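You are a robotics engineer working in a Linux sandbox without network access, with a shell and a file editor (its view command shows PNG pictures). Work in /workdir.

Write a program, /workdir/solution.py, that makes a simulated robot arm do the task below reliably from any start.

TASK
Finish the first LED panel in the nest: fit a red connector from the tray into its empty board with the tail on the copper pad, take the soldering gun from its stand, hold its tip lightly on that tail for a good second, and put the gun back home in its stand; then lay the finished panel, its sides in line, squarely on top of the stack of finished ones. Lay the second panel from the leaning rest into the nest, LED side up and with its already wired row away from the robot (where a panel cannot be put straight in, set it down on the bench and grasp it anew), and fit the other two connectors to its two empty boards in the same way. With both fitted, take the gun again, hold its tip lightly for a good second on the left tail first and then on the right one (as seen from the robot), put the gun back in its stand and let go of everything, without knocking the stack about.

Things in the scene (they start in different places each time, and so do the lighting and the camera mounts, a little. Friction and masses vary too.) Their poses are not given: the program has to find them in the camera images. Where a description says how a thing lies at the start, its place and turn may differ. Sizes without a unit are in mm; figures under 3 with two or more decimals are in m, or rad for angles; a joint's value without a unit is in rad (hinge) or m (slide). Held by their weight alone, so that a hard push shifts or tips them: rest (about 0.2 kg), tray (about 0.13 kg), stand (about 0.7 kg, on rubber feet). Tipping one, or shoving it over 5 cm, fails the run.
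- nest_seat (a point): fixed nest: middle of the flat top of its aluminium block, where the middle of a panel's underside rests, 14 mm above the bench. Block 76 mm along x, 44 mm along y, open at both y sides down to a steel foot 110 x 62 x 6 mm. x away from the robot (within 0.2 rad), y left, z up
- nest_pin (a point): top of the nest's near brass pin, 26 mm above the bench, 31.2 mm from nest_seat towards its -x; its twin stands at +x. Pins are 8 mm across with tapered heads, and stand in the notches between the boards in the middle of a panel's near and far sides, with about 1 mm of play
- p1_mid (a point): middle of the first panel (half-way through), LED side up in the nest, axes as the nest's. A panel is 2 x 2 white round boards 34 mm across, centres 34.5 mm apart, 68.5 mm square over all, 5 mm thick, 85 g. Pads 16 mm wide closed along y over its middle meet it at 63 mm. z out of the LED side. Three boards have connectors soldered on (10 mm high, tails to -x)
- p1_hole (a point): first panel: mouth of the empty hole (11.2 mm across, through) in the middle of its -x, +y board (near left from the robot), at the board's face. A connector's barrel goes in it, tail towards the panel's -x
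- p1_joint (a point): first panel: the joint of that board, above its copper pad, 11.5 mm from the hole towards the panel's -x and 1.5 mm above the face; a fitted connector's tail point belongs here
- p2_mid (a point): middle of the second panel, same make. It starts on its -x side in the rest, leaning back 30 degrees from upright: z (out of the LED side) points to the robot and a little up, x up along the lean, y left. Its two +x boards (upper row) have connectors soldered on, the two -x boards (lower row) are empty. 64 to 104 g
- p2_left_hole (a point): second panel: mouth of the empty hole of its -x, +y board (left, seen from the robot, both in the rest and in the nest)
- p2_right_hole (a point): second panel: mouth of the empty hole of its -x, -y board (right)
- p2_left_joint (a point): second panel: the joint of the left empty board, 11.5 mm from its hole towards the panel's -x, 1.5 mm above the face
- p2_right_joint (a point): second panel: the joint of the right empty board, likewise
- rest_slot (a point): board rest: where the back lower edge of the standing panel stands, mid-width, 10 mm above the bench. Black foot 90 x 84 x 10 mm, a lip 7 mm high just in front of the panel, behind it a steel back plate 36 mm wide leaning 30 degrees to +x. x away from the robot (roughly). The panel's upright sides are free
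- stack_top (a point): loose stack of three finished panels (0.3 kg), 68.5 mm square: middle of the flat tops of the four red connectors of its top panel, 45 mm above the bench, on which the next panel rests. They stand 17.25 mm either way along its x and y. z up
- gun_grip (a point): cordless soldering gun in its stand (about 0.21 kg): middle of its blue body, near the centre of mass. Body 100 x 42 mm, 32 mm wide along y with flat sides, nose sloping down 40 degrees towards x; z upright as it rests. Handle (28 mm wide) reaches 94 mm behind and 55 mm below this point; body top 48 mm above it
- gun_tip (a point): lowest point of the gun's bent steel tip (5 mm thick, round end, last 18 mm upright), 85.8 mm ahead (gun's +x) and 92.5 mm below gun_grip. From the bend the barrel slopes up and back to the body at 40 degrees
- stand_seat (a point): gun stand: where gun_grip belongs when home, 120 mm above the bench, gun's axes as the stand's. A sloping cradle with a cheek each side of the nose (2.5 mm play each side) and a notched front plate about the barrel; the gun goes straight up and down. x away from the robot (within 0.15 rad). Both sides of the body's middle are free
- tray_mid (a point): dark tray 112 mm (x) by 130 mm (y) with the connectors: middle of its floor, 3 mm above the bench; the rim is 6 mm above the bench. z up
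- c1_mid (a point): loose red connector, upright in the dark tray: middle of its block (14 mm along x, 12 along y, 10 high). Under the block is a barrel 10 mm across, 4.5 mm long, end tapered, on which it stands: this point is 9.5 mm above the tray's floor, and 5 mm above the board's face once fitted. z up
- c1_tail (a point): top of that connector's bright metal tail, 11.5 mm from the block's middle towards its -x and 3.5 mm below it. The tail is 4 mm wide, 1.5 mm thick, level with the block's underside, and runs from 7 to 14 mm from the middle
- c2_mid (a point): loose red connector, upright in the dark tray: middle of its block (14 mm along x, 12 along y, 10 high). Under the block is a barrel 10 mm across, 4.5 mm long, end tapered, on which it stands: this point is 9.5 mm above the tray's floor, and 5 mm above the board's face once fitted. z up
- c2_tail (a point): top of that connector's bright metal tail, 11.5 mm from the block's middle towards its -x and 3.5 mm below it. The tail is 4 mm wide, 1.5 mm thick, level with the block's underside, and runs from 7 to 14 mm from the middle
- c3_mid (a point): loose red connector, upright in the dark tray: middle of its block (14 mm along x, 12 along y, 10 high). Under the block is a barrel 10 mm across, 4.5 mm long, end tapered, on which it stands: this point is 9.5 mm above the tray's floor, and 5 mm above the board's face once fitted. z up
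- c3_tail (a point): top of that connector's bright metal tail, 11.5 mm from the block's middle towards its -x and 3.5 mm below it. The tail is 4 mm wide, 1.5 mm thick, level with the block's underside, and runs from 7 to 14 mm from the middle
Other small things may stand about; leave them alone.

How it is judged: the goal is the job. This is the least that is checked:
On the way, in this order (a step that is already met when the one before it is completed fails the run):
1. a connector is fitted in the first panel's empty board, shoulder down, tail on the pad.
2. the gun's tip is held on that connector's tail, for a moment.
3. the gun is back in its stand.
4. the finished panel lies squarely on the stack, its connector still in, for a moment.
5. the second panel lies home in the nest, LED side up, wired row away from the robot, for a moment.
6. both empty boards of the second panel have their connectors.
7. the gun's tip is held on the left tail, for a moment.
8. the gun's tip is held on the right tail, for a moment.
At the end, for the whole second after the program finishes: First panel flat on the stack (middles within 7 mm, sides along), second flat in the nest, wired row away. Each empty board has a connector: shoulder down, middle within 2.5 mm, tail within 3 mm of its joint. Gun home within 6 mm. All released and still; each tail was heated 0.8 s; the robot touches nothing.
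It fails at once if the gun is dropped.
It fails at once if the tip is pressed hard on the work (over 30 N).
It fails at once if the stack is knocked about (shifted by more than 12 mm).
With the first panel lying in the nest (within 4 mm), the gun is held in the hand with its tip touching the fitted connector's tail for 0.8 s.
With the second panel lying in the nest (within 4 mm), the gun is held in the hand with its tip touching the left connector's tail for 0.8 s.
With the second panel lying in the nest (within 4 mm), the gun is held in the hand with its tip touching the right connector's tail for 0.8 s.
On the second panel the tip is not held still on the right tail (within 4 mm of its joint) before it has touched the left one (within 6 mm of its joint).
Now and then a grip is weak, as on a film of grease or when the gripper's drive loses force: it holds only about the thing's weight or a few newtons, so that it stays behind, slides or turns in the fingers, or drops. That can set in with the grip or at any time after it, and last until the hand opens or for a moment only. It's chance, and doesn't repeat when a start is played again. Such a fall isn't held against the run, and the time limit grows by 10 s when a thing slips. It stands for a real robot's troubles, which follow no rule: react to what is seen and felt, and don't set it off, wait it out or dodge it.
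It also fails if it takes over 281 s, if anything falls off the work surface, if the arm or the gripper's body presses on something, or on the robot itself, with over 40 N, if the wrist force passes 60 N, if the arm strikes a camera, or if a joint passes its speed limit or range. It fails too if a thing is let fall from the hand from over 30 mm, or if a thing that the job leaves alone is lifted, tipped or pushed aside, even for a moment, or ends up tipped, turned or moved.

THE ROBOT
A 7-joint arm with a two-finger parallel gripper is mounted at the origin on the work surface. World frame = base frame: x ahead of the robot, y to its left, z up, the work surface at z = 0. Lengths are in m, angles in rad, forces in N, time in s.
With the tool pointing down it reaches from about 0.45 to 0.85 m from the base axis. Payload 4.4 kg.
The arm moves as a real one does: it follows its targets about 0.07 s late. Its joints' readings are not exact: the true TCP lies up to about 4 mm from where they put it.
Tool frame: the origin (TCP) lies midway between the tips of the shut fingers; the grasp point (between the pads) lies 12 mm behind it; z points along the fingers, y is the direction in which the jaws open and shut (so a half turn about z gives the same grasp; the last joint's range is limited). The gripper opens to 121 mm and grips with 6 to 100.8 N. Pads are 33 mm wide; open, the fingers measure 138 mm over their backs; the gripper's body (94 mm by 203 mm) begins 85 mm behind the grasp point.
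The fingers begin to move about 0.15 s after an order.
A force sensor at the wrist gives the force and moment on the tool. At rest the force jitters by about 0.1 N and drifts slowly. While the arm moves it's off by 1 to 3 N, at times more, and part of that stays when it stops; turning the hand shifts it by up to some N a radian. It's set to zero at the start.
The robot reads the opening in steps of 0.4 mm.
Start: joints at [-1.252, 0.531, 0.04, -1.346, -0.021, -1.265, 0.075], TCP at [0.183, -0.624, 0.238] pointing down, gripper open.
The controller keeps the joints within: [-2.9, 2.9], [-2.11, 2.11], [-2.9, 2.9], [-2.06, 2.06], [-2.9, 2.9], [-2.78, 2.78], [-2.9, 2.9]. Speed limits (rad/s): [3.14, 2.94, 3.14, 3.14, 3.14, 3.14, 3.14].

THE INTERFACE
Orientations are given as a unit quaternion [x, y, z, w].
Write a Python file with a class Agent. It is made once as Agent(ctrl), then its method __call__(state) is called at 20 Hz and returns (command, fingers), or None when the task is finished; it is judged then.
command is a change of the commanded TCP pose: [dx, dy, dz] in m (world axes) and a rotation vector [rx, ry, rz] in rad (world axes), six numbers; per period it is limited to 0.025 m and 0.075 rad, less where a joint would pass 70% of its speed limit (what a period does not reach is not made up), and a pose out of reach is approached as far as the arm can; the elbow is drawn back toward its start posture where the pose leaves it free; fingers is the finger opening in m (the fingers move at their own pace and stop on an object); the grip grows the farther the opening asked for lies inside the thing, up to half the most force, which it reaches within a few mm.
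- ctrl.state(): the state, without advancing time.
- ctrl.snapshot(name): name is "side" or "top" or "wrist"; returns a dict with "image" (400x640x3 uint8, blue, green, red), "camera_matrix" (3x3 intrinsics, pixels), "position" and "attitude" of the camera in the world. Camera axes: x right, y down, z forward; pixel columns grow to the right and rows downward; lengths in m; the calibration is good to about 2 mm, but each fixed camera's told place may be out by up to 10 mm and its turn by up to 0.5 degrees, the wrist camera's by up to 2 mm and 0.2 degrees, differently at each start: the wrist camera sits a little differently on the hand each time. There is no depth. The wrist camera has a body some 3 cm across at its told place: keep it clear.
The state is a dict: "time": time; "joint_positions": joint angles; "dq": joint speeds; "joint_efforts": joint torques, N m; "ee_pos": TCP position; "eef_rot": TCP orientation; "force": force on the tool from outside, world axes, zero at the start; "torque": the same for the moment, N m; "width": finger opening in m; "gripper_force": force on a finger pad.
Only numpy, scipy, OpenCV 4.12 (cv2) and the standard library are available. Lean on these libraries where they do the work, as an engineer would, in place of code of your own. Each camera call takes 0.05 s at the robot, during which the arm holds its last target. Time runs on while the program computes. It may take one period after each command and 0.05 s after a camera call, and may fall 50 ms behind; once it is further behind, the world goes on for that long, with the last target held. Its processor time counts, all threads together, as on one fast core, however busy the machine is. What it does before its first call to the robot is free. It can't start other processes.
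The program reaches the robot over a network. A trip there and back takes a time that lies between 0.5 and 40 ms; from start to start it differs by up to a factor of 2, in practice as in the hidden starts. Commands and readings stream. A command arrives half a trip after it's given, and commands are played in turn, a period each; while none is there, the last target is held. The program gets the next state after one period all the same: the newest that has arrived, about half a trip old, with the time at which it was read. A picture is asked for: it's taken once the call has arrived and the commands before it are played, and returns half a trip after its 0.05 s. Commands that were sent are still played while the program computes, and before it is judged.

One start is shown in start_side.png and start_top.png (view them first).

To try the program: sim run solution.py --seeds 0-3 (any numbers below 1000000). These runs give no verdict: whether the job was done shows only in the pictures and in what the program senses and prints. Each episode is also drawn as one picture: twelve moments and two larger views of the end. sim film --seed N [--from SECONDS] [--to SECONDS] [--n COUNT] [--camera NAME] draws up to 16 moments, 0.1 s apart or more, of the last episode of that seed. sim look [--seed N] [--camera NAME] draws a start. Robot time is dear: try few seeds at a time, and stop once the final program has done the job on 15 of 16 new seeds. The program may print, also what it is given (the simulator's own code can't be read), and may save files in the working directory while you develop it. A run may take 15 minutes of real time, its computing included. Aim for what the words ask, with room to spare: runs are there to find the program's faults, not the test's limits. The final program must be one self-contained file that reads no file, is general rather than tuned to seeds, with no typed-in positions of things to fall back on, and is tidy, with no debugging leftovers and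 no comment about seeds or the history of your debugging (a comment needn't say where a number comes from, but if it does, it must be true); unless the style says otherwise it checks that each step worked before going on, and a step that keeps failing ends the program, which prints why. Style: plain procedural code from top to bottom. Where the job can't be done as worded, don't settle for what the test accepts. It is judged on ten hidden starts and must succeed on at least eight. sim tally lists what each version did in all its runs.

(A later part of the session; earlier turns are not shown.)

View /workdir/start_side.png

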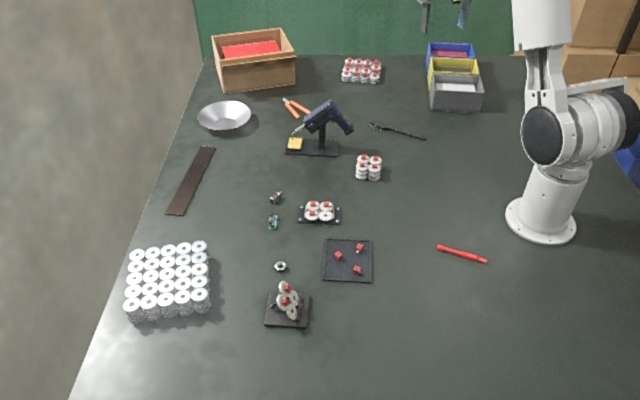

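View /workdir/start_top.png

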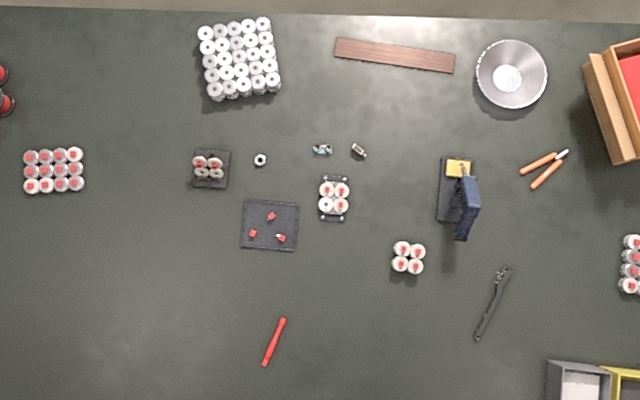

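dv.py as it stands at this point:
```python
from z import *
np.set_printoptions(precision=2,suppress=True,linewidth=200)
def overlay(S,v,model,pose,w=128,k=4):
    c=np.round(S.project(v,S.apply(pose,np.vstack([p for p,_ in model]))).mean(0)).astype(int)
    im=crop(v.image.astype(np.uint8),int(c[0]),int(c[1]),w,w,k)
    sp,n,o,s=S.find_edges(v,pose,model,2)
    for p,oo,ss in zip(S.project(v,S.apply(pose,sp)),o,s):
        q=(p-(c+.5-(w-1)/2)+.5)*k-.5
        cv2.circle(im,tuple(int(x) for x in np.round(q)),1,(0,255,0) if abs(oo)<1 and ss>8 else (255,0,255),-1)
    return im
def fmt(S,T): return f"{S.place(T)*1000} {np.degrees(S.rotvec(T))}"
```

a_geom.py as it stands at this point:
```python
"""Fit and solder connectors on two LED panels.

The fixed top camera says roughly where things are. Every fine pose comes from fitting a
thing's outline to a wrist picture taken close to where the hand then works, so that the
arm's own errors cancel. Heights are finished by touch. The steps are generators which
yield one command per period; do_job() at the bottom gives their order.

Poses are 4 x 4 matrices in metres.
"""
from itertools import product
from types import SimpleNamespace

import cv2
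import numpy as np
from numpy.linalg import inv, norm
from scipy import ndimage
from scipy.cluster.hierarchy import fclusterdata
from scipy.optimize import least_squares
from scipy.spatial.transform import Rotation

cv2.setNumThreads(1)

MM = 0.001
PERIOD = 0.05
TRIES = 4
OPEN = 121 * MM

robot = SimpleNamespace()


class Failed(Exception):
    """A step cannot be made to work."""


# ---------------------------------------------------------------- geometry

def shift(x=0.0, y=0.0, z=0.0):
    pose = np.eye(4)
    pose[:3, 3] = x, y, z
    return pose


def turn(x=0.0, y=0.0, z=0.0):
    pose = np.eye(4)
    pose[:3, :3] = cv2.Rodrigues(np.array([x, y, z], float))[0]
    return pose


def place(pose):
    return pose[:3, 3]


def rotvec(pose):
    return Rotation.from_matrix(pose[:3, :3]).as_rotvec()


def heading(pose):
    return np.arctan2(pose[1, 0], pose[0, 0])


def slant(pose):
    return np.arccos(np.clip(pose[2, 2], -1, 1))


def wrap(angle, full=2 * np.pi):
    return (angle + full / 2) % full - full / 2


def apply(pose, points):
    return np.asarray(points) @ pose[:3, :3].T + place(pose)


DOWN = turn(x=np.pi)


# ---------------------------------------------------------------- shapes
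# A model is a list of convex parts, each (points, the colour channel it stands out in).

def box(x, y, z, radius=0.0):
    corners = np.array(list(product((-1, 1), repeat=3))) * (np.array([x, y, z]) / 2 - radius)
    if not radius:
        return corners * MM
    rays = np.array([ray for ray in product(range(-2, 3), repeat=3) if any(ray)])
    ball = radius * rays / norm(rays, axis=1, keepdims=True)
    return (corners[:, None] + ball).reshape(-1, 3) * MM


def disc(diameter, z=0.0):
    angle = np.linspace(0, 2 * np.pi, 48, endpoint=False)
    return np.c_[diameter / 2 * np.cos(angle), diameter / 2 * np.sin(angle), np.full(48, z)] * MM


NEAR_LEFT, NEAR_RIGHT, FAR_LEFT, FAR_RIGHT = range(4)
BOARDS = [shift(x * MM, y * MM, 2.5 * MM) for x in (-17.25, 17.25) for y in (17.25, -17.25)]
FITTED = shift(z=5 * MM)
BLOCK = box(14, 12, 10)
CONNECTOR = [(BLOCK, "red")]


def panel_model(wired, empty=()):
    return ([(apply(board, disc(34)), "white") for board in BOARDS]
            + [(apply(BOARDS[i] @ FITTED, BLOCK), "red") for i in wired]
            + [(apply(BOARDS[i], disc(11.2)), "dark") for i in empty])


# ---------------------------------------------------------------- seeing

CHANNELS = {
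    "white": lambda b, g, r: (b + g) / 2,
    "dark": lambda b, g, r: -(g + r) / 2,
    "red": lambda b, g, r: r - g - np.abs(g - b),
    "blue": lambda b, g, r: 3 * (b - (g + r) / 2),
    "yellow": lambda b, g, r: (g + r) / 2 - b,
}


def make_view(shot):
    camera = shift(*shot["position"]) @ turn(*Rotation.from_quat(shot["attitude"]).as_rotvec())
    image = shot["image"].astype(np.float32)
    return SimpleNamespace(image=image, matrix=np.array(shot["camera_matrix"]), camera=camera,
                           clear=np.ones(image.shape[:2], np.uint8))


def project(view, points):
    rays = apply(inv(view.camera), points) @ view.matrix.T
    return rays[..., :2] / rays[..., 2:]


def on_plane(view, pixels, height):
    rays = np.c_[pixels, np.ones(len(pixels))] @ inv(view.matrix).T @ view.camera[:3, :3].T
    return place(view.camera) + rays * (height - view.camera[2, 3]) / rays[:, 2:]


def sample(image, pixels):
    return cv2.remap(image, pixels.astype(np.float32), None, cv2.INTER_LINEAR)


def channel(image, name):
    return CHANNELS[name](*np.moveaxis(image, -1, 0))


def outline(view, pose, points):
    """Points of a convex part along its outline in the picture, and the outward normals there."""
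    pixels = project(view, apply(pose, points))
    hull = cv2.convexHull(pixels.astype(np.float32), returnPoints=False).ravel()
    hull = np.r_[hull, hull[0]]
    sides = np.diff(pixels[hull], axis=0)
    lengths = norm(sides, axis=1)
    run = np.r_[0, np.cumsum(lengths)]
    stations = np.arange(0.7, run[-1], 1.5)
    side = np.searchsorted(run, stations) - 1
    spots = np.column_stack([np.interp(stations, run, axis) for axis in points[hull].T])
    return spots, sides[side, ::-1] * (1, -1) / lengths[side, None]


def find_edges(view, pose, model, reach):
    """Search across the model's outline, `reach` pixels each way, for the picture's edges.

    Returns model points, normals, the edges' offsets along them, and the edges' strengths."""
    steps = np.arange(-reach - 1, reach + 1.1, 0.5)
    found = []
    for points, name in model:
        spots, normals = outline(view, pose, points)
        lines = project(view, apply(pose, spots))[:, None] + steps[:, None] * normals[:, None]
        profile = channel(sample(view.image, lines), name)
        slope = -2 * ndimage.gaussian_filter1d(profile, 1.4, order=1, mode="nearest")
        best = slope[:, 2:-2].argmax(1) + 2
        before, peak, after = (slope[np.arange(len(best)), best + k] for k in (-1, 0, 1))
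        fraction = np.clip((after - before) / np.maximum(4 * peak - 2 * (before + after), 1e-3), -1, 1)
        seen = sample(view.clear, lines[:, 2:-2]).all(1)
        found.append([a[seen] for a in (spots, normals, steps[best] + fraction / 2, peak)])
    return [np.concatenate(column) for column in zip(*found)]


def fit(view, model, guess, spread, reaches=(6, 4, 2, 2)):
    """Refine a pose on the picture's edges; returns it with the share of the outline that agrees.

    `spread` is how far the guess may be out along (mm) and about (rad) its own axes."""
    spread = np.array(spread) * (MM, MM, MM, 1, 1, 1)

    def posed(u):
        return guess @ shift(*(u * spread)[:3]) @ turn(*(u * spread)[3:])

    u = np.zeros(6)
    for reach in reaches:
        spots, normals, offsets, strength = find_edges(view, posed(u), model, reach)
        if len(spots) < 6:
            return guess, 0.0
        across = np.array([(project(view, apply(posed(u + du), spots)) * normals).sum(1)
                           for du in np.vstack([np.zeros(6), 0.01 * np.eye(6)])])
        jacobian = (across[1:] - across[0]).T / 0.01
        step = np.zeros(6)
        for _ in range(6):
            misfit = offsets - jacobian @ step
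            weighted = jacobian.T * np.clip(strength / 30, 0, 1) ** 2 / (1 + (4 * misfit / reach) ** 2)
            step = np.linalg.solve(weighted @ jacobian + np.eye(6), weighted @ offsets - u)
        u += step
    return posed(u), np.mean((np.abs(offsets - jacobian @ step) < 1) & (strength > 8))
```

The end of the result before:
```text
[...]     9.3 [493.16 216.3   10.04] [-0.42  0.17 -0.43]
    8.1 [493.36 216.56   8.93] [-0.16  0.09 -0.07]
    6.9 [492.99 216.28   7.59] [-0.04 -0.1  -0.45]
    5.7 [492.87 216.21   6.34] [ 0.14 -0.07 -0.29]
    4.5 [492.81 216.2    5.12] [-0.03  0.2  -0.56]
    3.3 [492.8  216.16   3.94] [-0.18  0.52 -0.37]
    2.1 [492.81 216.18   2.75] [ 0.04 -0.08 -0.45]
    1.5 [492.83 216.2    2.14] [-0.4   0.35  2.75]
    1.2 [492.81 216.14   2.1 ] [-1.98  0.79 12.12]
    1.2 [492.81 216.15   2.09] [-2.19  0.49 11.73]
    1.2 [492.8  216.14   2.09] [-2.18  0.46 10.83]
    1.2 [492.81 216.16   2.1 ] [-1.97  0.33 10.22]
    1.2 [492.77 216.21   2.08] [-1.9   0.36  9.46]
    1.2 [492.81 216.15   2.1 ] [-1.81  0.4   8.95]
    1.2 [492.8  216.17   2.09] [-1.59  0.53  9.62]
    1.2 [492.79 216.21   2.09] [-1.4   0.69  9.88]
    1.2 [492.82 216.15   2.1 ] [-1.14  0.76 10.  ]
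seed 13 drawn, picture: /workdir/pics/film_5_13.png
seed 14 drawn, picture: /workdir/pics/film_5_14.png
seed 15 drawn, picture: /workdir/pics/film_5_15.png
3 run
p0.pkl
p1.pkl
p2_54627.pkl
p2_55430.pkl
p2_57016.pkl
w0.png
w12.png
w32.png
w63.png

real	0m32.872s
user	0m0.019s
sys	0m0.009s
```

```bash
cd /workdir; python3 - <<'E'
s=open('a_geom.py').read()
s=s.replace('''"blue": lambda b, g, r: 3 * (b - (g + r) / 2),''','''"blue": lambda b, g, r: 500 * np.clip((b - g) / (b + g + 20), 0, 0.15),
    "teal": lambda b, g, r: 500 * np.clip((b - r) / (b + r + 20), 0, 1),''')
open('a_geom.py','w').write(s)
E
cat > t2.py <<'E'
from dv import *
import a_geom as S,time,glob
from a_geom import *
ims=[]
for f in sorted(glob.glob('d/p2_*')):
    s=pickle.load(open(f,'rb')); print(f)
    def H(k): st=s[k]['st']; return shift(*st["ee_pos"]) @ turn(*Rotation.from_quat(st["eef_rot"]).as_rotvec())
    def V(k):
        v=make_view(s[k]); v.clear[246:]=0; return v
    pads=[(apply(shift(0,y*.0615,-.05),box(31,2,100)),'teal') for y in (-1,1)]
    for k in ['gun','stack','nest','tray','rest','med']:
        v=V('gun' if k=='med' else k); v.camera=inv(H('gun'))@V('gun').camera
        if k=='med': v.image=np.median([V(k).image for k in ['gun','stack','nest']],0)
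        v.clear[:,:230]=0;v.clear[:,460:]=0
        T,q=fit(v,pads,np.eye(4),(3,3,3,0,0,0)); print(k,fmt(S,T),q)
    print(fmt(S,v.camera),v.matrix.ravel())
    ims+=[overlay(S,v,[(pads[0][0],'teal')],T,96,4)]
    m=[(apply(turn(y=np.radians(40)),box(100,32,42,4)),'blue')]
    for k in ['gun','gun2','gun3','gun4']:
        v=V(k)
        if k=='gun':
            n,L,st,c=cv2.connectedComponentsWithStats((channel(cv2.blur(v.image,(3,3)),'blue')>40).astype(np.uint8)); i=1+st[1:,4].argmax()
            px=np.argwhere(L==i)[:,::-1]; top=px[:,1].min()
            g=shift(*on_plane(v,[(px[px[:,1]<top+8,0].mean(),top)],0.104)[0])@shift(-.05,0,.016)
        T,q=fit(v,m,g,(10,10,5,0,0,.2),(10,6,4,2,2));print(k,fmt(S,T),q); g=T
        ims.append(overlay(S,v,m+[(apply(turn(y=np.radians(40))@shift(.104),box(21,5,5,2.5)),'dark')],T,192,2))
    m=panel_model([1,2,3],[0])
    for k in ['nest','nest2']:
        v=V(k)
        n,L,st,c=cv2.connectedComponentsWithStats((channel(v.image,'red')>40).astype(np.uint8))
        P=on_plane(v,c[1:][st[1:,4]>40],.027);P=P[norm(P[:,:2]-place(H('nest'))[:2]-[.06,0],axis=1)<.05]
        T,q=fit(v,m,shift(*P.mean(0))@shift(-.00575,.00575,-.0105),(10,10,5,0,0,.2),(10,6,4,2,2));print(k,fmt(S,T),q)
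        T,q=fit(v,panel_model([],[0]),T,(10,10,5,0,0,.2),(2,2));print(k,fmt(S,T),q)
    ims.append(overlay(S,v,m,T,128,3))
    ims.append(crop(s['rest']['image'],335,180,128,128,3));ims.append(crop(s['tray']['image'],335,150,128,128,3))
cv2.imwrite('m.png',grid(ims,4))
E
python3 t2.py
```

View /workdir/m.png

```text
d/p2_54627.pkl
gun [ 1.34 -0.43 -0.18] [0. 0. 0.] 0.7543859649122807
stack [ 1.52 -0.56 -0.3 ] [0. 0. 0.] 0.7565217391304347
nest [ 1.48 -0.51 -0.32] [0. 0. 0.] 0.7217391304347827
tray [ 1.55 -0.47 -0.2 ] [0. 0. 0.] 0.7456140350877193
rest [ 1.6  -0.57 -0.51] [0. 0. 0.] 0.7368421052631579
med [ 1.46 -0.5  -0.29] [0. 0. 0.] 0.7304347826086957
[  65.69  -16.09 -210.33] [-9.14 -9.12 89.65] [321.08   0.   316.85   0.   321.08 194.61   0.     0.     1.  ]
gun [ 556.09 -254.2   116.58] [0.   0.   8.79] 0.4739583333333333
gun2 [ 556.79 -254.98  116.48] [0.   0.   8.89] 0.4090909090909091
gun3 [ 556.22 -255.08  113.46] [0.   0.   8.94] 0.678082191780822
gun4 [ 555.58 -255.95  109.76] [0.   0.   9.28] 0.7466666666666667
nest [548.1   17.22  15.91] [ 0.    0.   -9.81] 0.9594017094017094
nest [548.09  17.23  15.93] [ 0.    0.   -9.79] 0.9593023255813954
nest2 [548.28  16.93  15.8 ] [ 0.   0.  -9.8] 0.8951890034364262
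nest2 [548.27  16.93  15.85] [ 0.    0.   -9.81] 0.9577464788732394
d/p2_55430.pkl
gun [ 0.17  1.65 -2.76] [0. 0. 0.] 0.6936936936936937
stack [ 0.34  1.67 -2.56] [0. 0. 0.] 0.8035714285714286
nest [ 0.42  1.65 -2.82] [0. 0. 0.] 0.8018018018018018
tray [ 1.23  1.83 -2.73] [0. 0. 0.] 0.8214285714285714
rest [ 1.99  1.01 -0.03] [0. 0. 0.] 0.8448275862068966
med [ 0.44  1.69 -2.64] [0. 0. 0.] 0.7321428571428571
[  65.68  -16.03 -210.34] [-9.14 -9.11 89.66] [321.08   0.   316.85   0.   321.08 194.61   0.     0.     1.  ]
gun [ 565.6  -253.48  115.13] [ 0.    0.   -1.19] 0.41361256544502617
gun2 [ 566.48 -253.58  114.49] [0.   0.   1.43] 0.5329949238578681
gun3 [ 565.45 -253.5   111.83] [0.   0.   1.93] 0.5704697986577181
gun4 [ 565.07 -253.73  113.74] [0.   0.   2.21] 0.7581699346405228
nest [569.69  27.72  16.45] [ 0.    0.   -4.85] 0.9397849462365592
nest [569.69  27.74  16.57] [ 0.    0.   -4.83] 0.9442815249266863
nest2 [569.6   27.61  16.18] [ 0.    0.   -4.84] 0.8836805555555556
nest2 [569.62  27.62  16.37] [ 0.    0.   -4.82] 0.9428571428571428
d/p2_57016.pkl
gun [ 1.44  0.37 -2.62] [0. 0. 0.] 0.8214285714285714
stack [0.86 1.57 1.07] [0. 0. 0.] 0.7652173913043478
nest [0.7  1.68 1.06] [0. 0. 0.] 0.808695652173913
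tray [0.84 1.64 0.89] [0. 0. 0.] 0.7043478260869566
rest [ 1.52  0.47 -2.  ] [0. 0. 0.] 0.7256637168141593
med [0.75 1.65 0.85] [0. 0. 0.] 0.7739130434782608
[  65.72  -16.09 -210.38] [-9.13 -9.11 89.65] [321.08   0.   316.85   0.   321.08 194.61   0.     0.     1.  ]
gun [ 581.74 -303.77  116.83] [ 0.    0.   -0.75] 0.46875
gun2 [ 582.23 -303.78  116.08] [ 0.    0.   -0.39] 0.40404040404040403
gun3 [ 581.7  -306.74  115.89] [ 0.    0.   -0.45] 0.5570469798657718
gun4 [ 581.22 -307.48  114.18] [0.   0.   0.13] 0.5294117647058824
nest [575.4  -58.61  15.25] [0.   0.   8.91] 0.9700854700854701
nest [575.4  -58.61  15.3 ] [0.   0.   8.92] 0.9941860465116279
nest2 [575.37 -58.92  15.17] [0.   0.   8.88] 0.9208261617900172
nest2 [575.38 -58.92  15.28] [0.   0.   8.89] 0.9952941176470588
```

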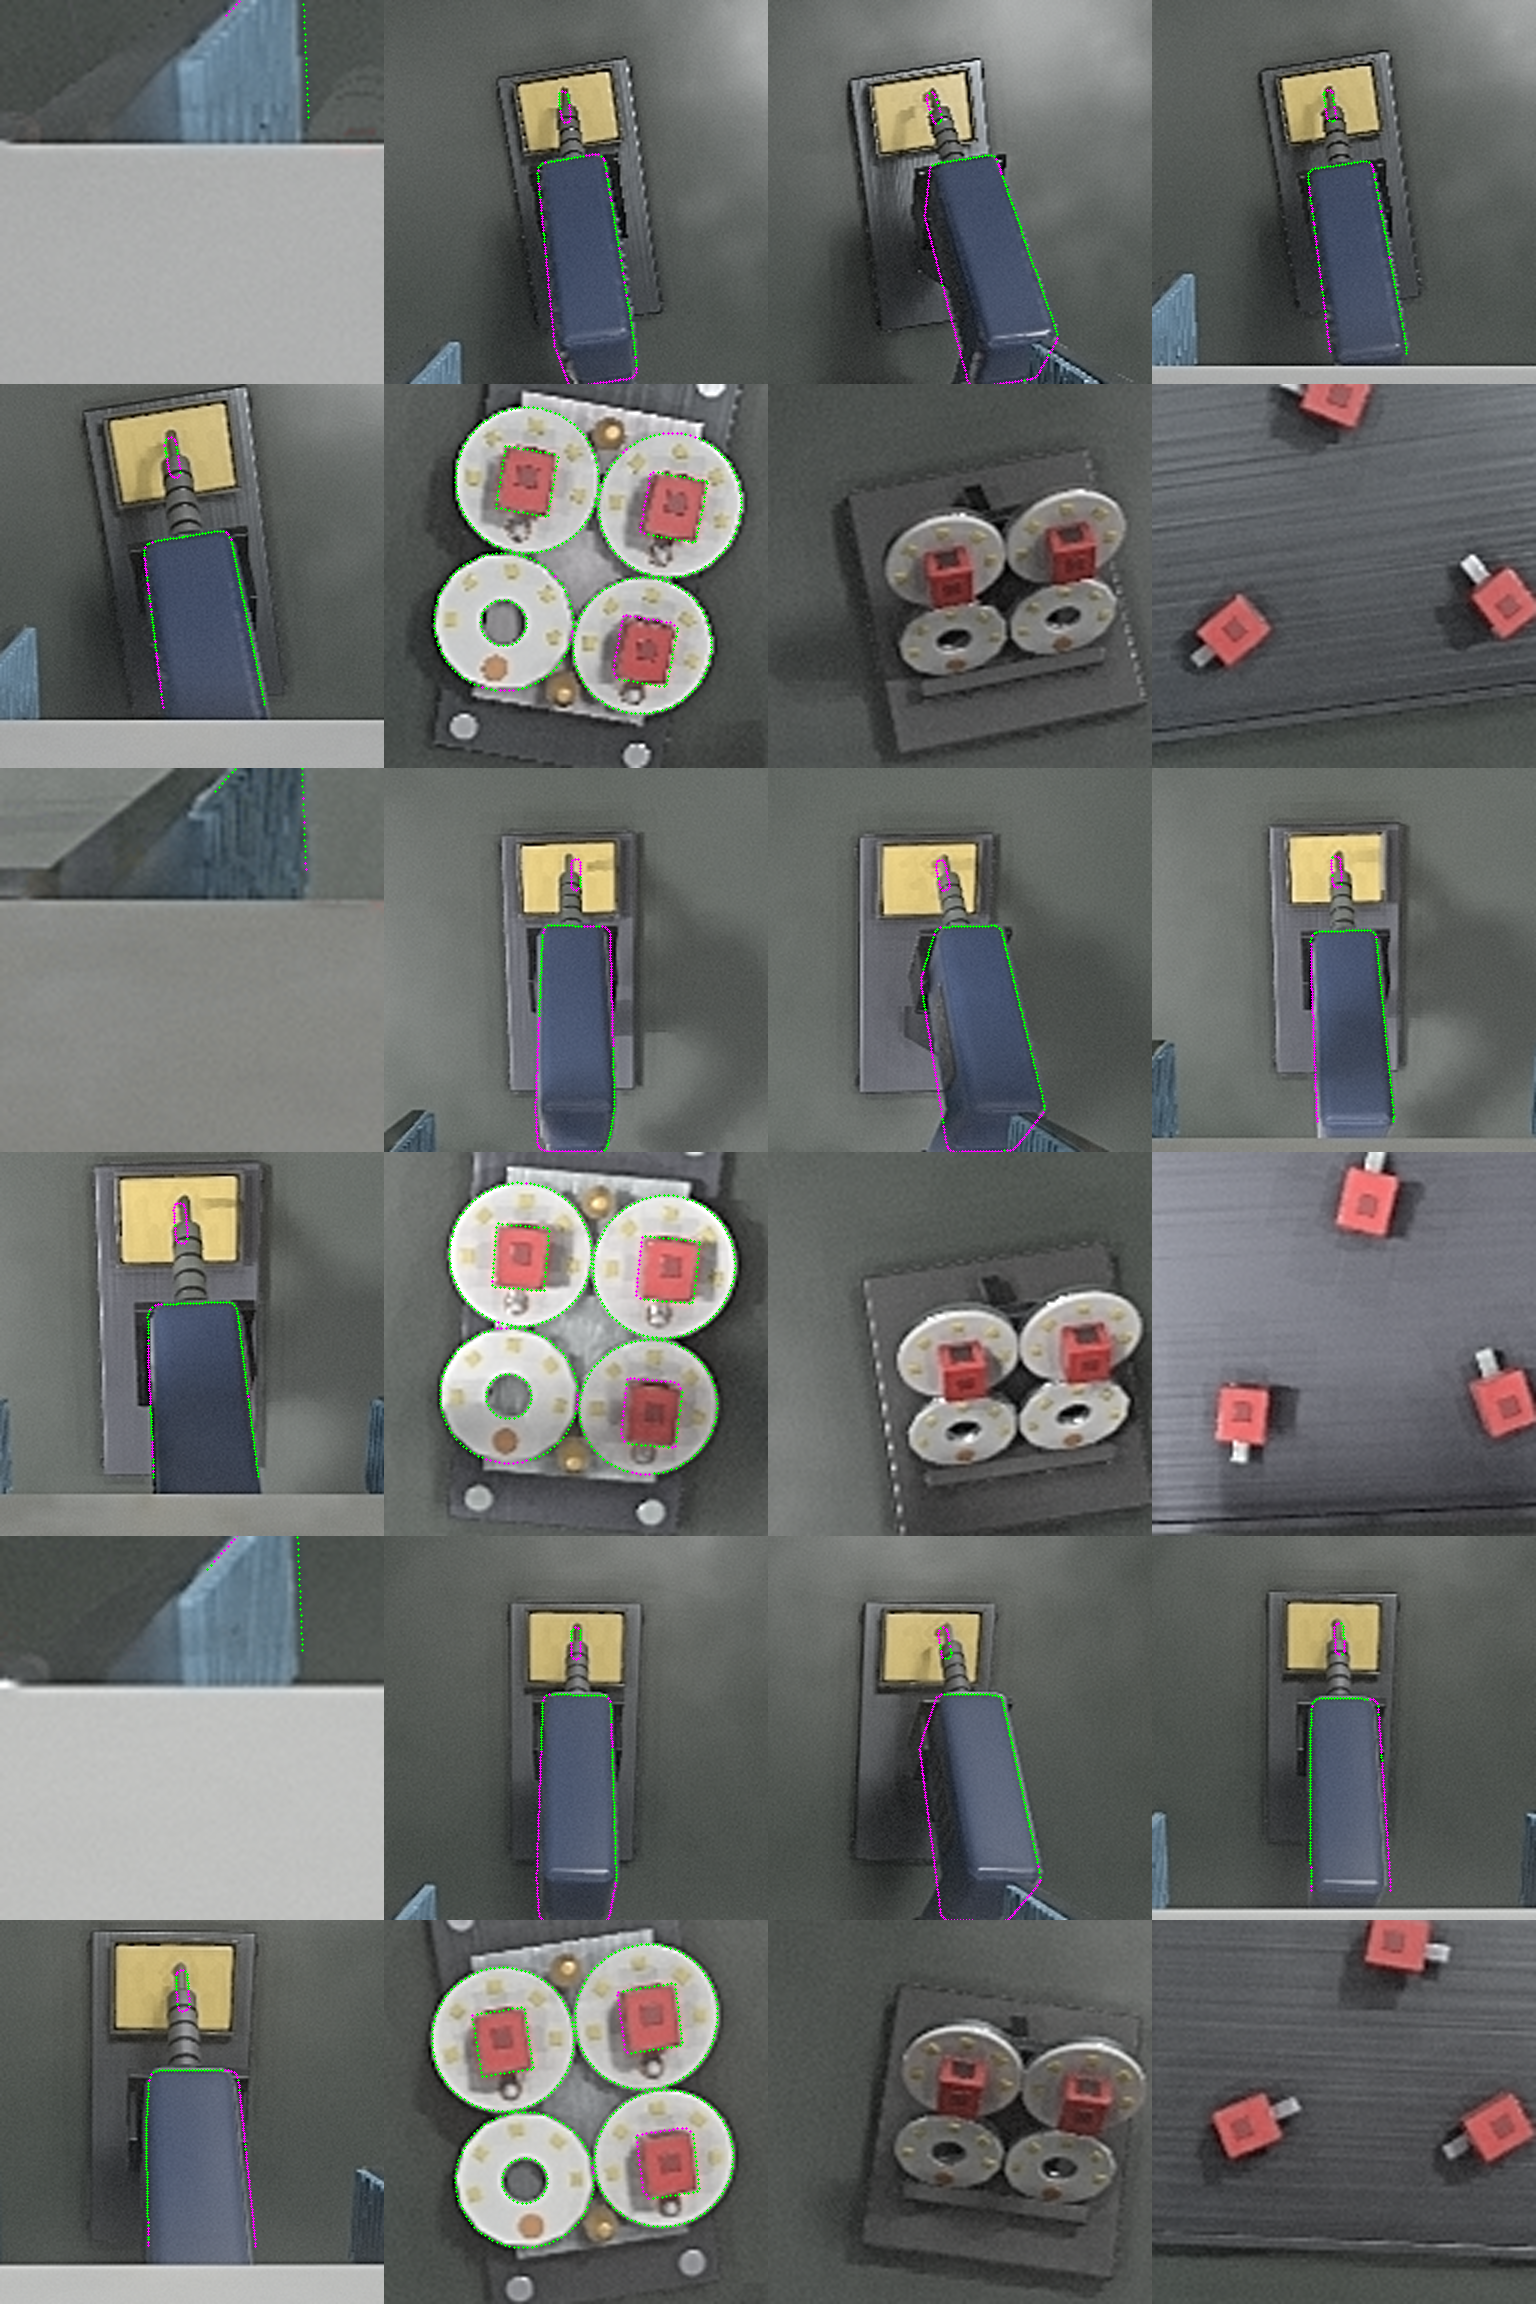

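```bash
cd /workdir; cat > t3.py <<'E'
from dv import *
import a_geom as S,time,glob
from a_geom import *
ims=[]
for f in sorted(glob.glob('d/p2_*')):
    s=pickle.load(open(f,'rb')); print(f)
    ims+=[crop(s['gun4']['image'],335,132,100,100,5),crop(s['stack']['image'],245,228,50,50,10),crop(s['stack']['image'],440,228,50,50,10)]
    # triangulate sponge corners and the tip's end
    obs=[]
    for k in ['gun','gun2','gun3','gun4','stack']:
        v=make_view(s[k]); y=channel(v.image,'yellow'); m=(y>40).astype(np.uint8)
        n,L,st,c=cv2.connectedComponentsWithStats(m); ok=[i for i in range(1,n) if st[i,4]>600 and .6<st[i,2]/st[i,3]<1.7 and st[i,4]>.6*st[i,2]*st[i,3]]
        if not ok: continue
        i=ok[0]
        P=on_plane(v,np.argwhere(L==i)[:,::-1],.018); (cx,cy),(w,h),a=cv2.minAreaRect((P[:,:2]*1000).astype(np.float32))
        a=wrap(np.radians(a),np.pi/2)
        CHANNELS['bright']=lambda b,g,r:(g+r)/2
        mod=[(box(42,52,0),'bright')]
        T,q=fit(v,mod,shift(cx/1000,cy/1000,.018)@turn(z=a),(5,5,20,0,0,.1))
        sp,nn,o,stn=find_edges(v,T,mod,4); ok=stn>15
        obs.append((v,sp[ok]/[.042,.052,1],nn[ok],((project(v,apply(T,sp))*nn).sum(1)+o)[ok]))
    def res(x):
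        T=shift(*x[:3]/1000)@turn(z=x[3])
        return np.concatenate([(project(v,apply(T,sp*[x[4]/1000,x[5]/1000,0]))*n).sum(1)-d for v,sp,n,d in obs])
    r=least_squares(res,[cx,cy,18,a,42,52],loss='cauchy',f_scale=.4); print(len(obs),r.x,np.degrees(r.x[3]),np.median(np.abs(r.fun)))
    T=shift(*r.x[:3]/1000)@turn(z=r.x[3]); np.save(f.replace('p2_','sp_')[:-4],T)
    v=make_view(s['gun4'])
    # rectify onto barrel plane assuming sponge centre 80 ahead
    G=shift(*r.x[:2]/1000,.1192)@turn(z=r.x[3])@shift(-.08)@turn(y=np.radians(40))
    u,w=np.meshgrid(np.arange(130,30,-.2),np.arange(50,-50,-.2),indexing='ij')
    im=sample(v.image,project(v,apply(G,np.stack([u,w,0*u],-1)/1000))).astype(np.uint8)
    im[::50,::4]=(0,0,255);im[::4,::50]=(0,0,255);ims.append(im)
cv2.imwrite('m.png',grid(ims,4))
E
python3 t3.py
```

View /workdir/m.png

```text
d/p2_54627.pkl
4 [ 635.2  -243.3    13.99    0.15   40.76   53.52] 8.62459786821391 0.2598431269788932
d/p2_55430.pkl
4 [ 647.28 -251.77   15.21    0.03   38.16   53.65] 1.4420673434170823 0.22632127180440875
d/p2_57016.pkl
4 [ 662.04 -305.82   12.86   -0.01   41.12   54.06] -0.5487930597942755 0.2485548456457991
```

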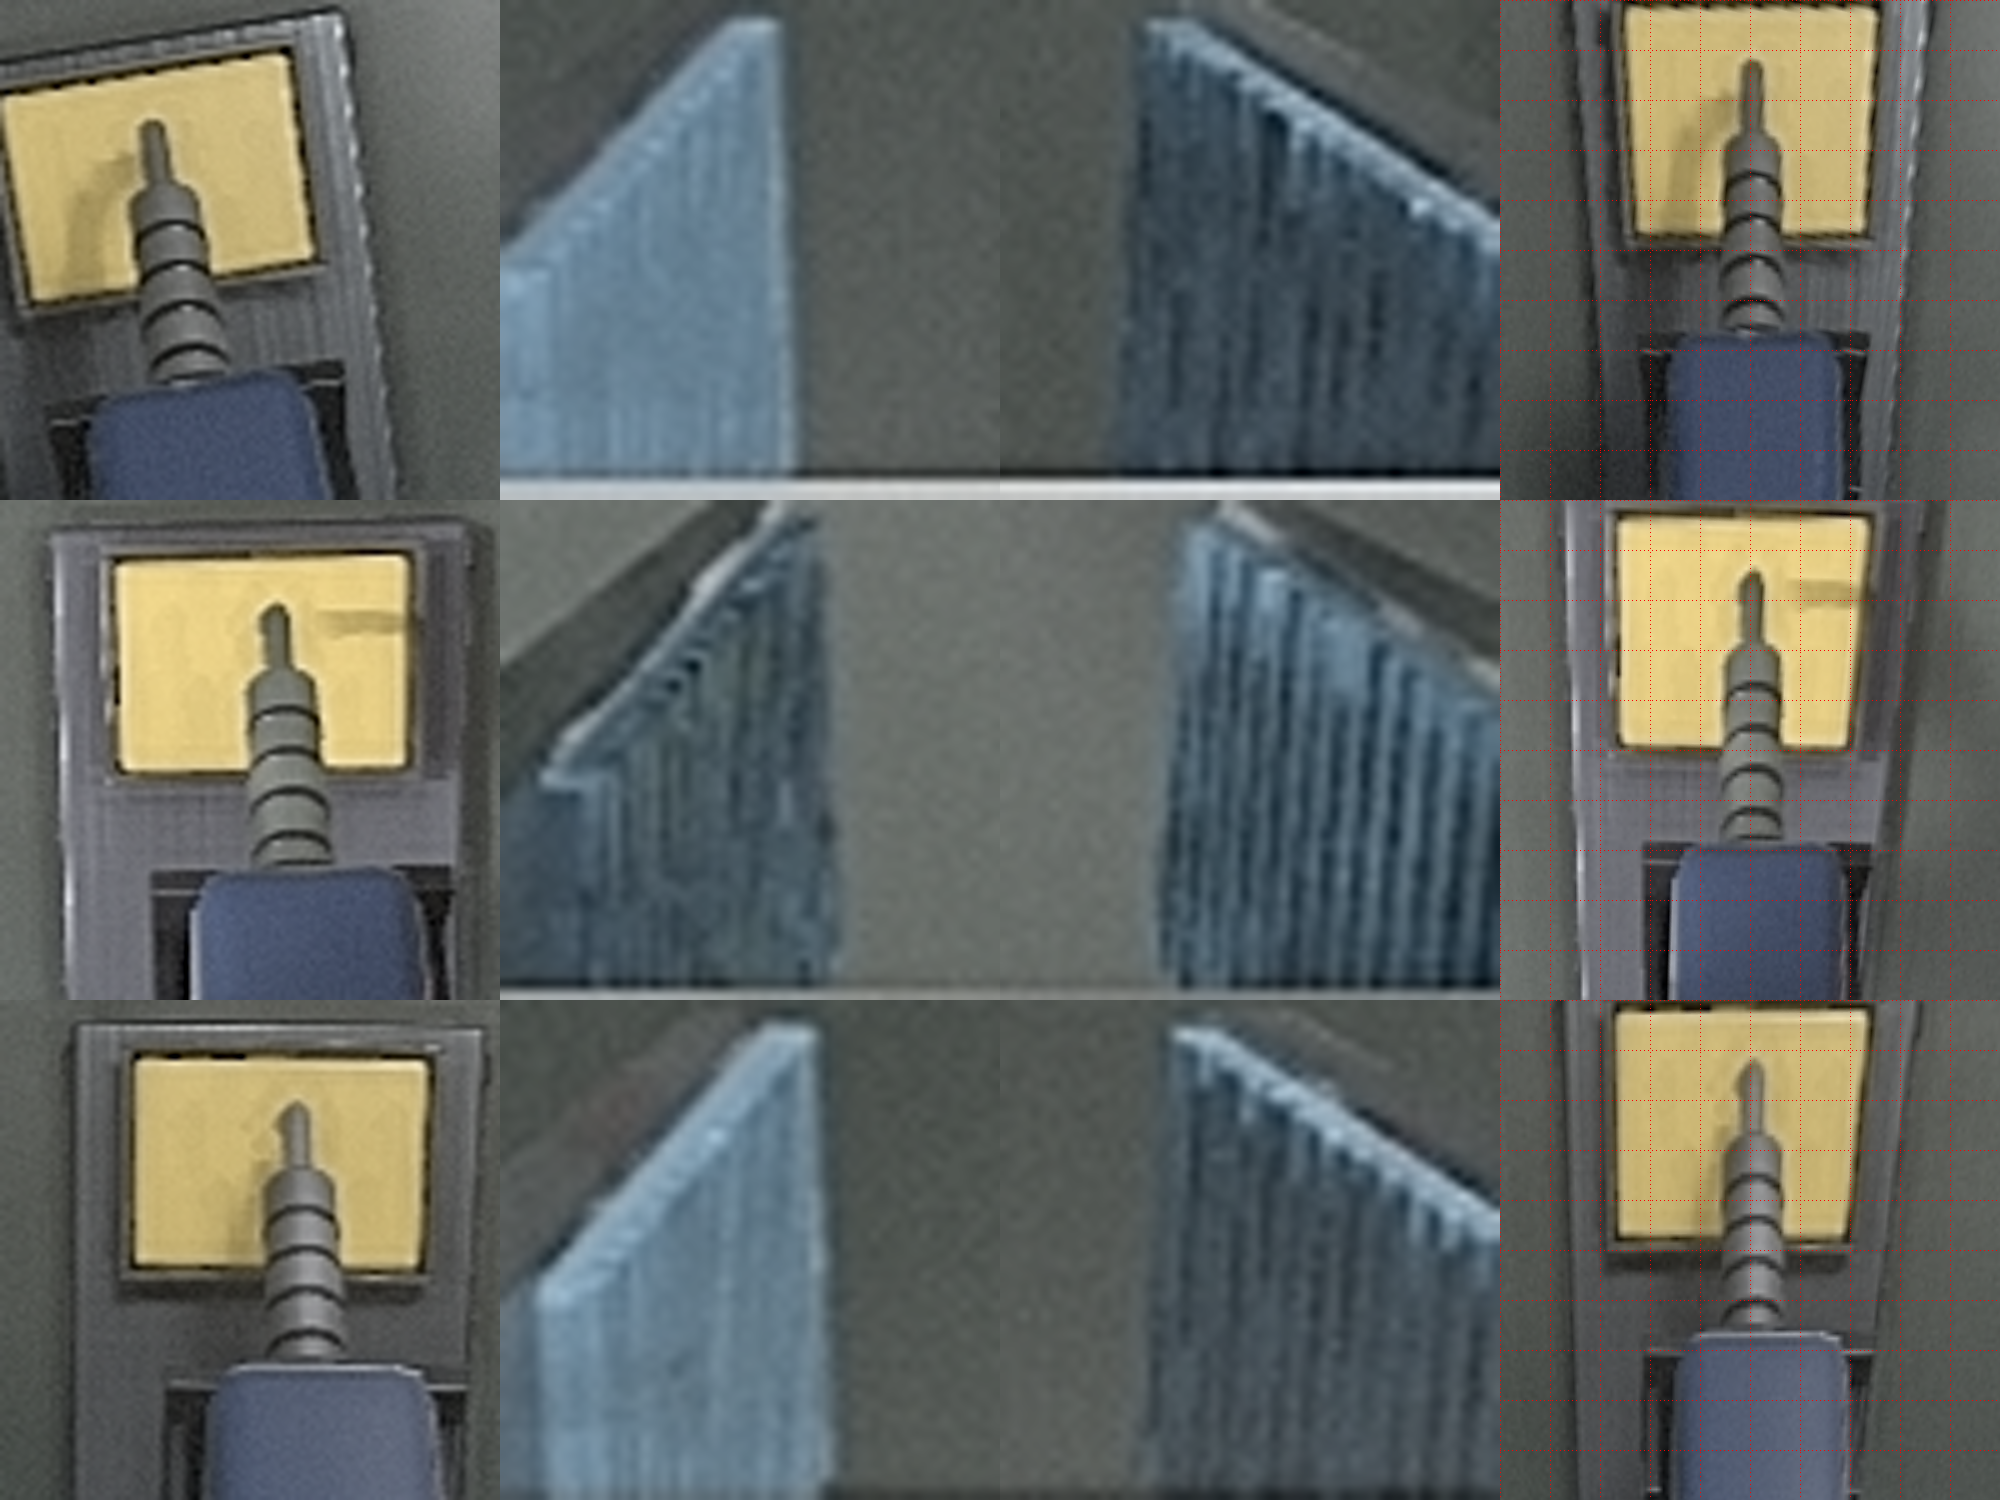

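```bash
cd /workdir; python3 - <<'E'
s=open('a_geom.py').read()
a=s.index('    "blue": lambda'); b=s.index('    "yellow"')
s=s[:a]+'''    "blue": lambda b, g, r: 3 * np.maximum(b - r, -10),
'''+s[b:]
s=s.replace('"white": lambda b, g, r: (b + g) / 2','"bright": lambda b, g, r: g').replace('"white"','"bright"')
open('a_geom.py','w').write(s)
E
cat > t4.py <<'E'
from dv import *
import a_geom as S,time,glob
from a_geom import *
ims=[];rs=[]
for f in sorted(glob.glob('d/p2_*')):
    s=pickle.load(open(f,'rb')); print(f)
    def H(k): st=s[k]['st']; return shift(*st["ee_pos"]) @ turn(*Rotation.from_quat(st["eef_rot"]).as_rotvec())
    def V(k):
        v=make_view(s[k]); v.clear[246:]=0; return v
    pads=[(apply(shift(0,y*.0617,-.05),box(31,2.4,100)),'blue') for y in (-1,1)]
    for k in ['gun','stack','nest','tray','rest','med']:
        v=V('gun' if k=='med' else k); v.camera=inv(H('gun'))@V('gun').camera
        if k=='med': v.image=np.median([V(k).image for k in ['gun','stack','nest']],0)
        v.clear[:,:230]=0;v.clear[:,460:]=0
        T,q=fit(v,pads,np.eye(4),(3,3,3,0,0,0),(6,4,3,3));T2,q=fit(v,pads,np.eye(4),(3,3,0,0,0,0),(6,5,5)); print(k,fmt(S,T),fmt(S,T2),q)
    SL=turn(y=np.radians(40))
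    m=[(apply(SL,box(100,32,42,4)),'blue'),(apply(SL@shift(.1055),box(18,5,5,2.49)),'dark'),(np.vstack([apply(SL@turn(y=np.pi/2),disc(12,z)) for z in (60,98)]),'dark')]
    Tsp=np.load(f.replace('p2_','sp_')[:-4]+'.npy')
    for k in ['gun','gun2','gun3','gun4']:
        v=V(k); Tsp[2,3]=.014
        A,q=fit(v,[(box(40,54,0),'bright')],Tsp,(5,5,2,0,0,.1)); g=A@shift(-.079,0,.105)
        T,q2=fit(v,m,g,(3,3,1,0,0.03,.03),(4,3,3));print(k,fmt(S,g),q,fmt(S,inv(g)@T),q2)
    ims.append(overlay(S,v,m,T,170,3))
    v=V('tray')
    n,L,st,c=cv2.connectedComponentsWithStats((channel(v.image,'red')>35).astype(np.uint8))
    for i in range(1,n):
        if st[i,4]<80 or abs(c[i,0]-335)>70: continue
        P=on_plane(v,np.argwhere(L==i)[:,::-1],.0165); (cx,cy),(w,h),a=cv2.minAreaRect((P[:,:2]*1000).astype(np.float32))
        o=[]
        for k in range(4):
            T,q=fit(v,[(apply(shift(z=.005),box(14,12,0)),'red')],shift(cx/1000,cy/1000,.0115)@turn(z=np.radians(a+90*k)),(3,3,0,0,0,.3),(3,3,3))
            u,ww=np.meshgrid(np.arange(17,-17,-.2),np.arange(17,-17,-.2),indexing='ij')
            im=sample(v.image,project(v,apply(T,np.stack([u,ww,0*u+5],-1)/1000)))
            o.append((im[(abs(u-1.5)<2.5)&(abs(ww)<2.5),2].mean(),q,im))
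        print(st[i,4],w,h,np.array([a[:2] for a in o]).T.ravel()); rs.append(min(o,key=lambda a:a[0])[2].astype(np.uint8))
av=cv2.resize(np.mean(rs,0).astype(np.uint8),(510,510),interpolation=cv2.INTER_CUBIC);av[::15,::3]=255;av[::3,::15]=255
cv2.imwrite('m.png',np.vstack([grid(ims+[av],3),grid(rs,9)]))
E
python3 t4.py
```

View /workdir/m.png

```text
d/p2_54627.pkl
gun [ 0.87 -1.17 -1.74] [0. 0. 0.] [ 0.84 -1.33  0.  ] [0. 0. 0.] 0.8055555555555556
stack [ 0.78 -1.18 -1.65] [0. 0. 0.] [ 0.76 -1.29  0.  ] [0. 0. 0.] 0.8598130841121495
nest [ 0.77 -1.2  -1.57] [0. 0. 0.] [ 0.76 -1.35  0.  ] [0. 0. 0.] 0.822429906542056
tray [ 0.86 -1.16 -1.6 ] [0. 0. 0.] [ 0.82 -1.34  0.  ] [0. 0. 0.] 0.8425925925925926
rest [ 0.87 -1.17 -1.87] [0. 0. 0.] [ 0.83 -1.36  0.  ] [0. 0. 0.] 0.7592592592592593
med [ 0.68 -1.25 -1.72] [0. 0. 0.] [ 0.61 -1.42  0.  ] [0. 0. 0.] 0.7570093457943925
gun [ 557.46 -254.59  117.41] [0.   0.   8.69] 0.7314814814814815 [-1.38  0.03 -0.66] [ 0.   -0.88 -0.12] 0.48717948717948717
gun2 [ 557.98 -255.19  117.34] [0.   0.   8.63] 0.6388888888888888 [-1.49  0.33 -0.24] [-0.   -0.58 -0.51] 0.46785714285714286
gun3 [ 557.56 -255.31  117.45] [0.   0.   8.81] 0.7142857142857143 [-1.78  0.07 -0.48] [-0.   -0.9  -0.15] 0.5770925110132159
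gun4 [ 557.79 -255.44  117.72] [0.  0.  8.7] 0.6992481203007519 [-1.96  0.08 -0.77] [-0.   -0.91 -0.11] 0.5719844357976653
372 14.964674949645996 12.967975616455078 [176.9  175.74 162.88 165.13   1.     0.49   1.     0.49]
342 15.40974235534668 13.232000350952148 [180.29 174.07 162.36 166.98   1.     0.5    1.     0.5 ]
338 13.151167869567871 15.317947387695312 [179.49 171.69 170.8  164.22   0.49   1.     0.49   1.  ]
d/p2_55430.pkl
gun [ 0.6   1.58 -1.65] [0. 0. 0.] [0.56 1.65 0.  ] [0. 0. 0.] 0.8715596330275229
stack [ 0.25  1.47 -1.81] [0. 0. 0.] [0.16 1.71 0.  ] [0. 0. 0.] 0.8518518518518519
nest [ 0.36  1.52 -1.7 ] [0. 0. 0.] [0.26 1.82 0.  ] [0. 0. 0.] 0.8055555555555556
tray [ 0.64  1.53 -1.4 ] [0. 0. 0.] [0.58 1.73 0.  ] [0. 0. 0.] 0.9174311926605505
rest [ 0.34  1.21 -2.44] [0. 0. 0.] [0.14 1.74 0.  ] [0. 0. 0.] 0.8055555555555556
med [ 0.44  1.44 -1.78] [0. 0. 0.] [0.38 1.66 0.  ] [0. 0. 0.] 0.8148148148148148
gun [ 567.61 -254.44  117.92] [0.   0.   2.14] 0.7129629629629629 [-1.98  0.4  -0.56] [-0.   -0.91 -0.37] 0.4744525547445255
gun2 [ 568.33 -254.15  117.57] [0.   0.   1.34] 0.7222222222222222 [-2.54  1.29 -0.43] [-0.   -1.3  -1.11] 0.3879003558718861
gun3 [ 567.75 -254.39  118.65] [0.   0.   1.59] 0.580952380952381 [-2.38 -0.36 -0.36] [-0.   -1.1   0.33] 0.5652173913043478
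gun4 [ 567.57 -253.94  118.12] [0.   0.   1.36] 0.7089552238805971 [-2.73 -0.72 -0.46] [ 0.   -1.39  0.46] 0.4749034749034749
395 13.672394752502441 15.533509254455566 [215.8  199.78 220.34 215.74   0.5    1.     0.5    1.  ]
375 16.049945831298828 14.292525291442871 [195.67 199.92 170.25 195.46   0.89   0.67   0.89   0.67]
335 13.771061897277832 14.766953468322754 [206.61 208.64 212.61 193.86   0.49   1.     0.49   1.  ]
d/p2_57016.pkl
gun [ 0.11  0.96 -0.57] [0. 0. 0.] [0.1  0.93 0.  ] [0. 0. 0.] 0.926605504587156
stack [ 0.01  0.92 -0.61] [0. 0. 0.] [-0.    0.89  0.  ] [0. 0. 0.] 0.9532710280373832
nest [-0.05  0.98 -0.47] [0. 0. 0.] [-0.06  0.94  0.  ] [0. 0. 0.] 0.9345794392523364
tray [ 0.06  0.98 -0.45] [0. 0. 0.] [0.04 0.95 0.  ] [0. 0. 0.] 0.9444444444444444
rest [ 0.1   0.94 -0.53] [0. 0. 0.] [0.09 0.91 0.  ] [0. 0. 0.] 0.9444444444444444
med [-0.03  0.96 -0.59] [0. 0. 0.] [-0.02  0.94  0.  ] [0. 0. 0.] 0.897196261682243
gun [ 583.62 -304.44  117.82] [ 0.    0.   -0.63] 0.7222222222222222 [-1.74 -1.04 -0.68] [ 0.   -0.74  0.72] 0.4652014652014652
gun2 [ 583.95 -304.73  118.35] [ 0.    0.   -0.58] 0.7407407407407407 [-1.82  0.8  -0.27] [-0.   -0.83 -0.83] 0.4128113879003559
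gun3 [ 583.69 -304.74  118.43] [ 0.    0.   -0.83] 0.7619047619047619 [-1.93  0.08 -0.37] [-0.   -0.91 -0.08] 0.47391304347826085
gun4 [ 583.36 -305.5   118.86] [ 0.    0.   -0.38] 0.7089552238805971 [-1.86  0.88 -0.57] [ 0.   -0.91 -0.7 ] 0.4789272030651341
373 15.018122673034668 12.977818489074707 [162.01 175.38 176.86 164.14   1.     0.49   1.     0.49]
352 13.343079566955566 15.565577507019043 [163.48 158.75 170.1  176.41   0.48   1.     0.48   1.  ]
362 14.024730682373047 15.479537010192871 [180.56 174.57 172.39 158.1    0.48   1.     0.48   1.  ]
```

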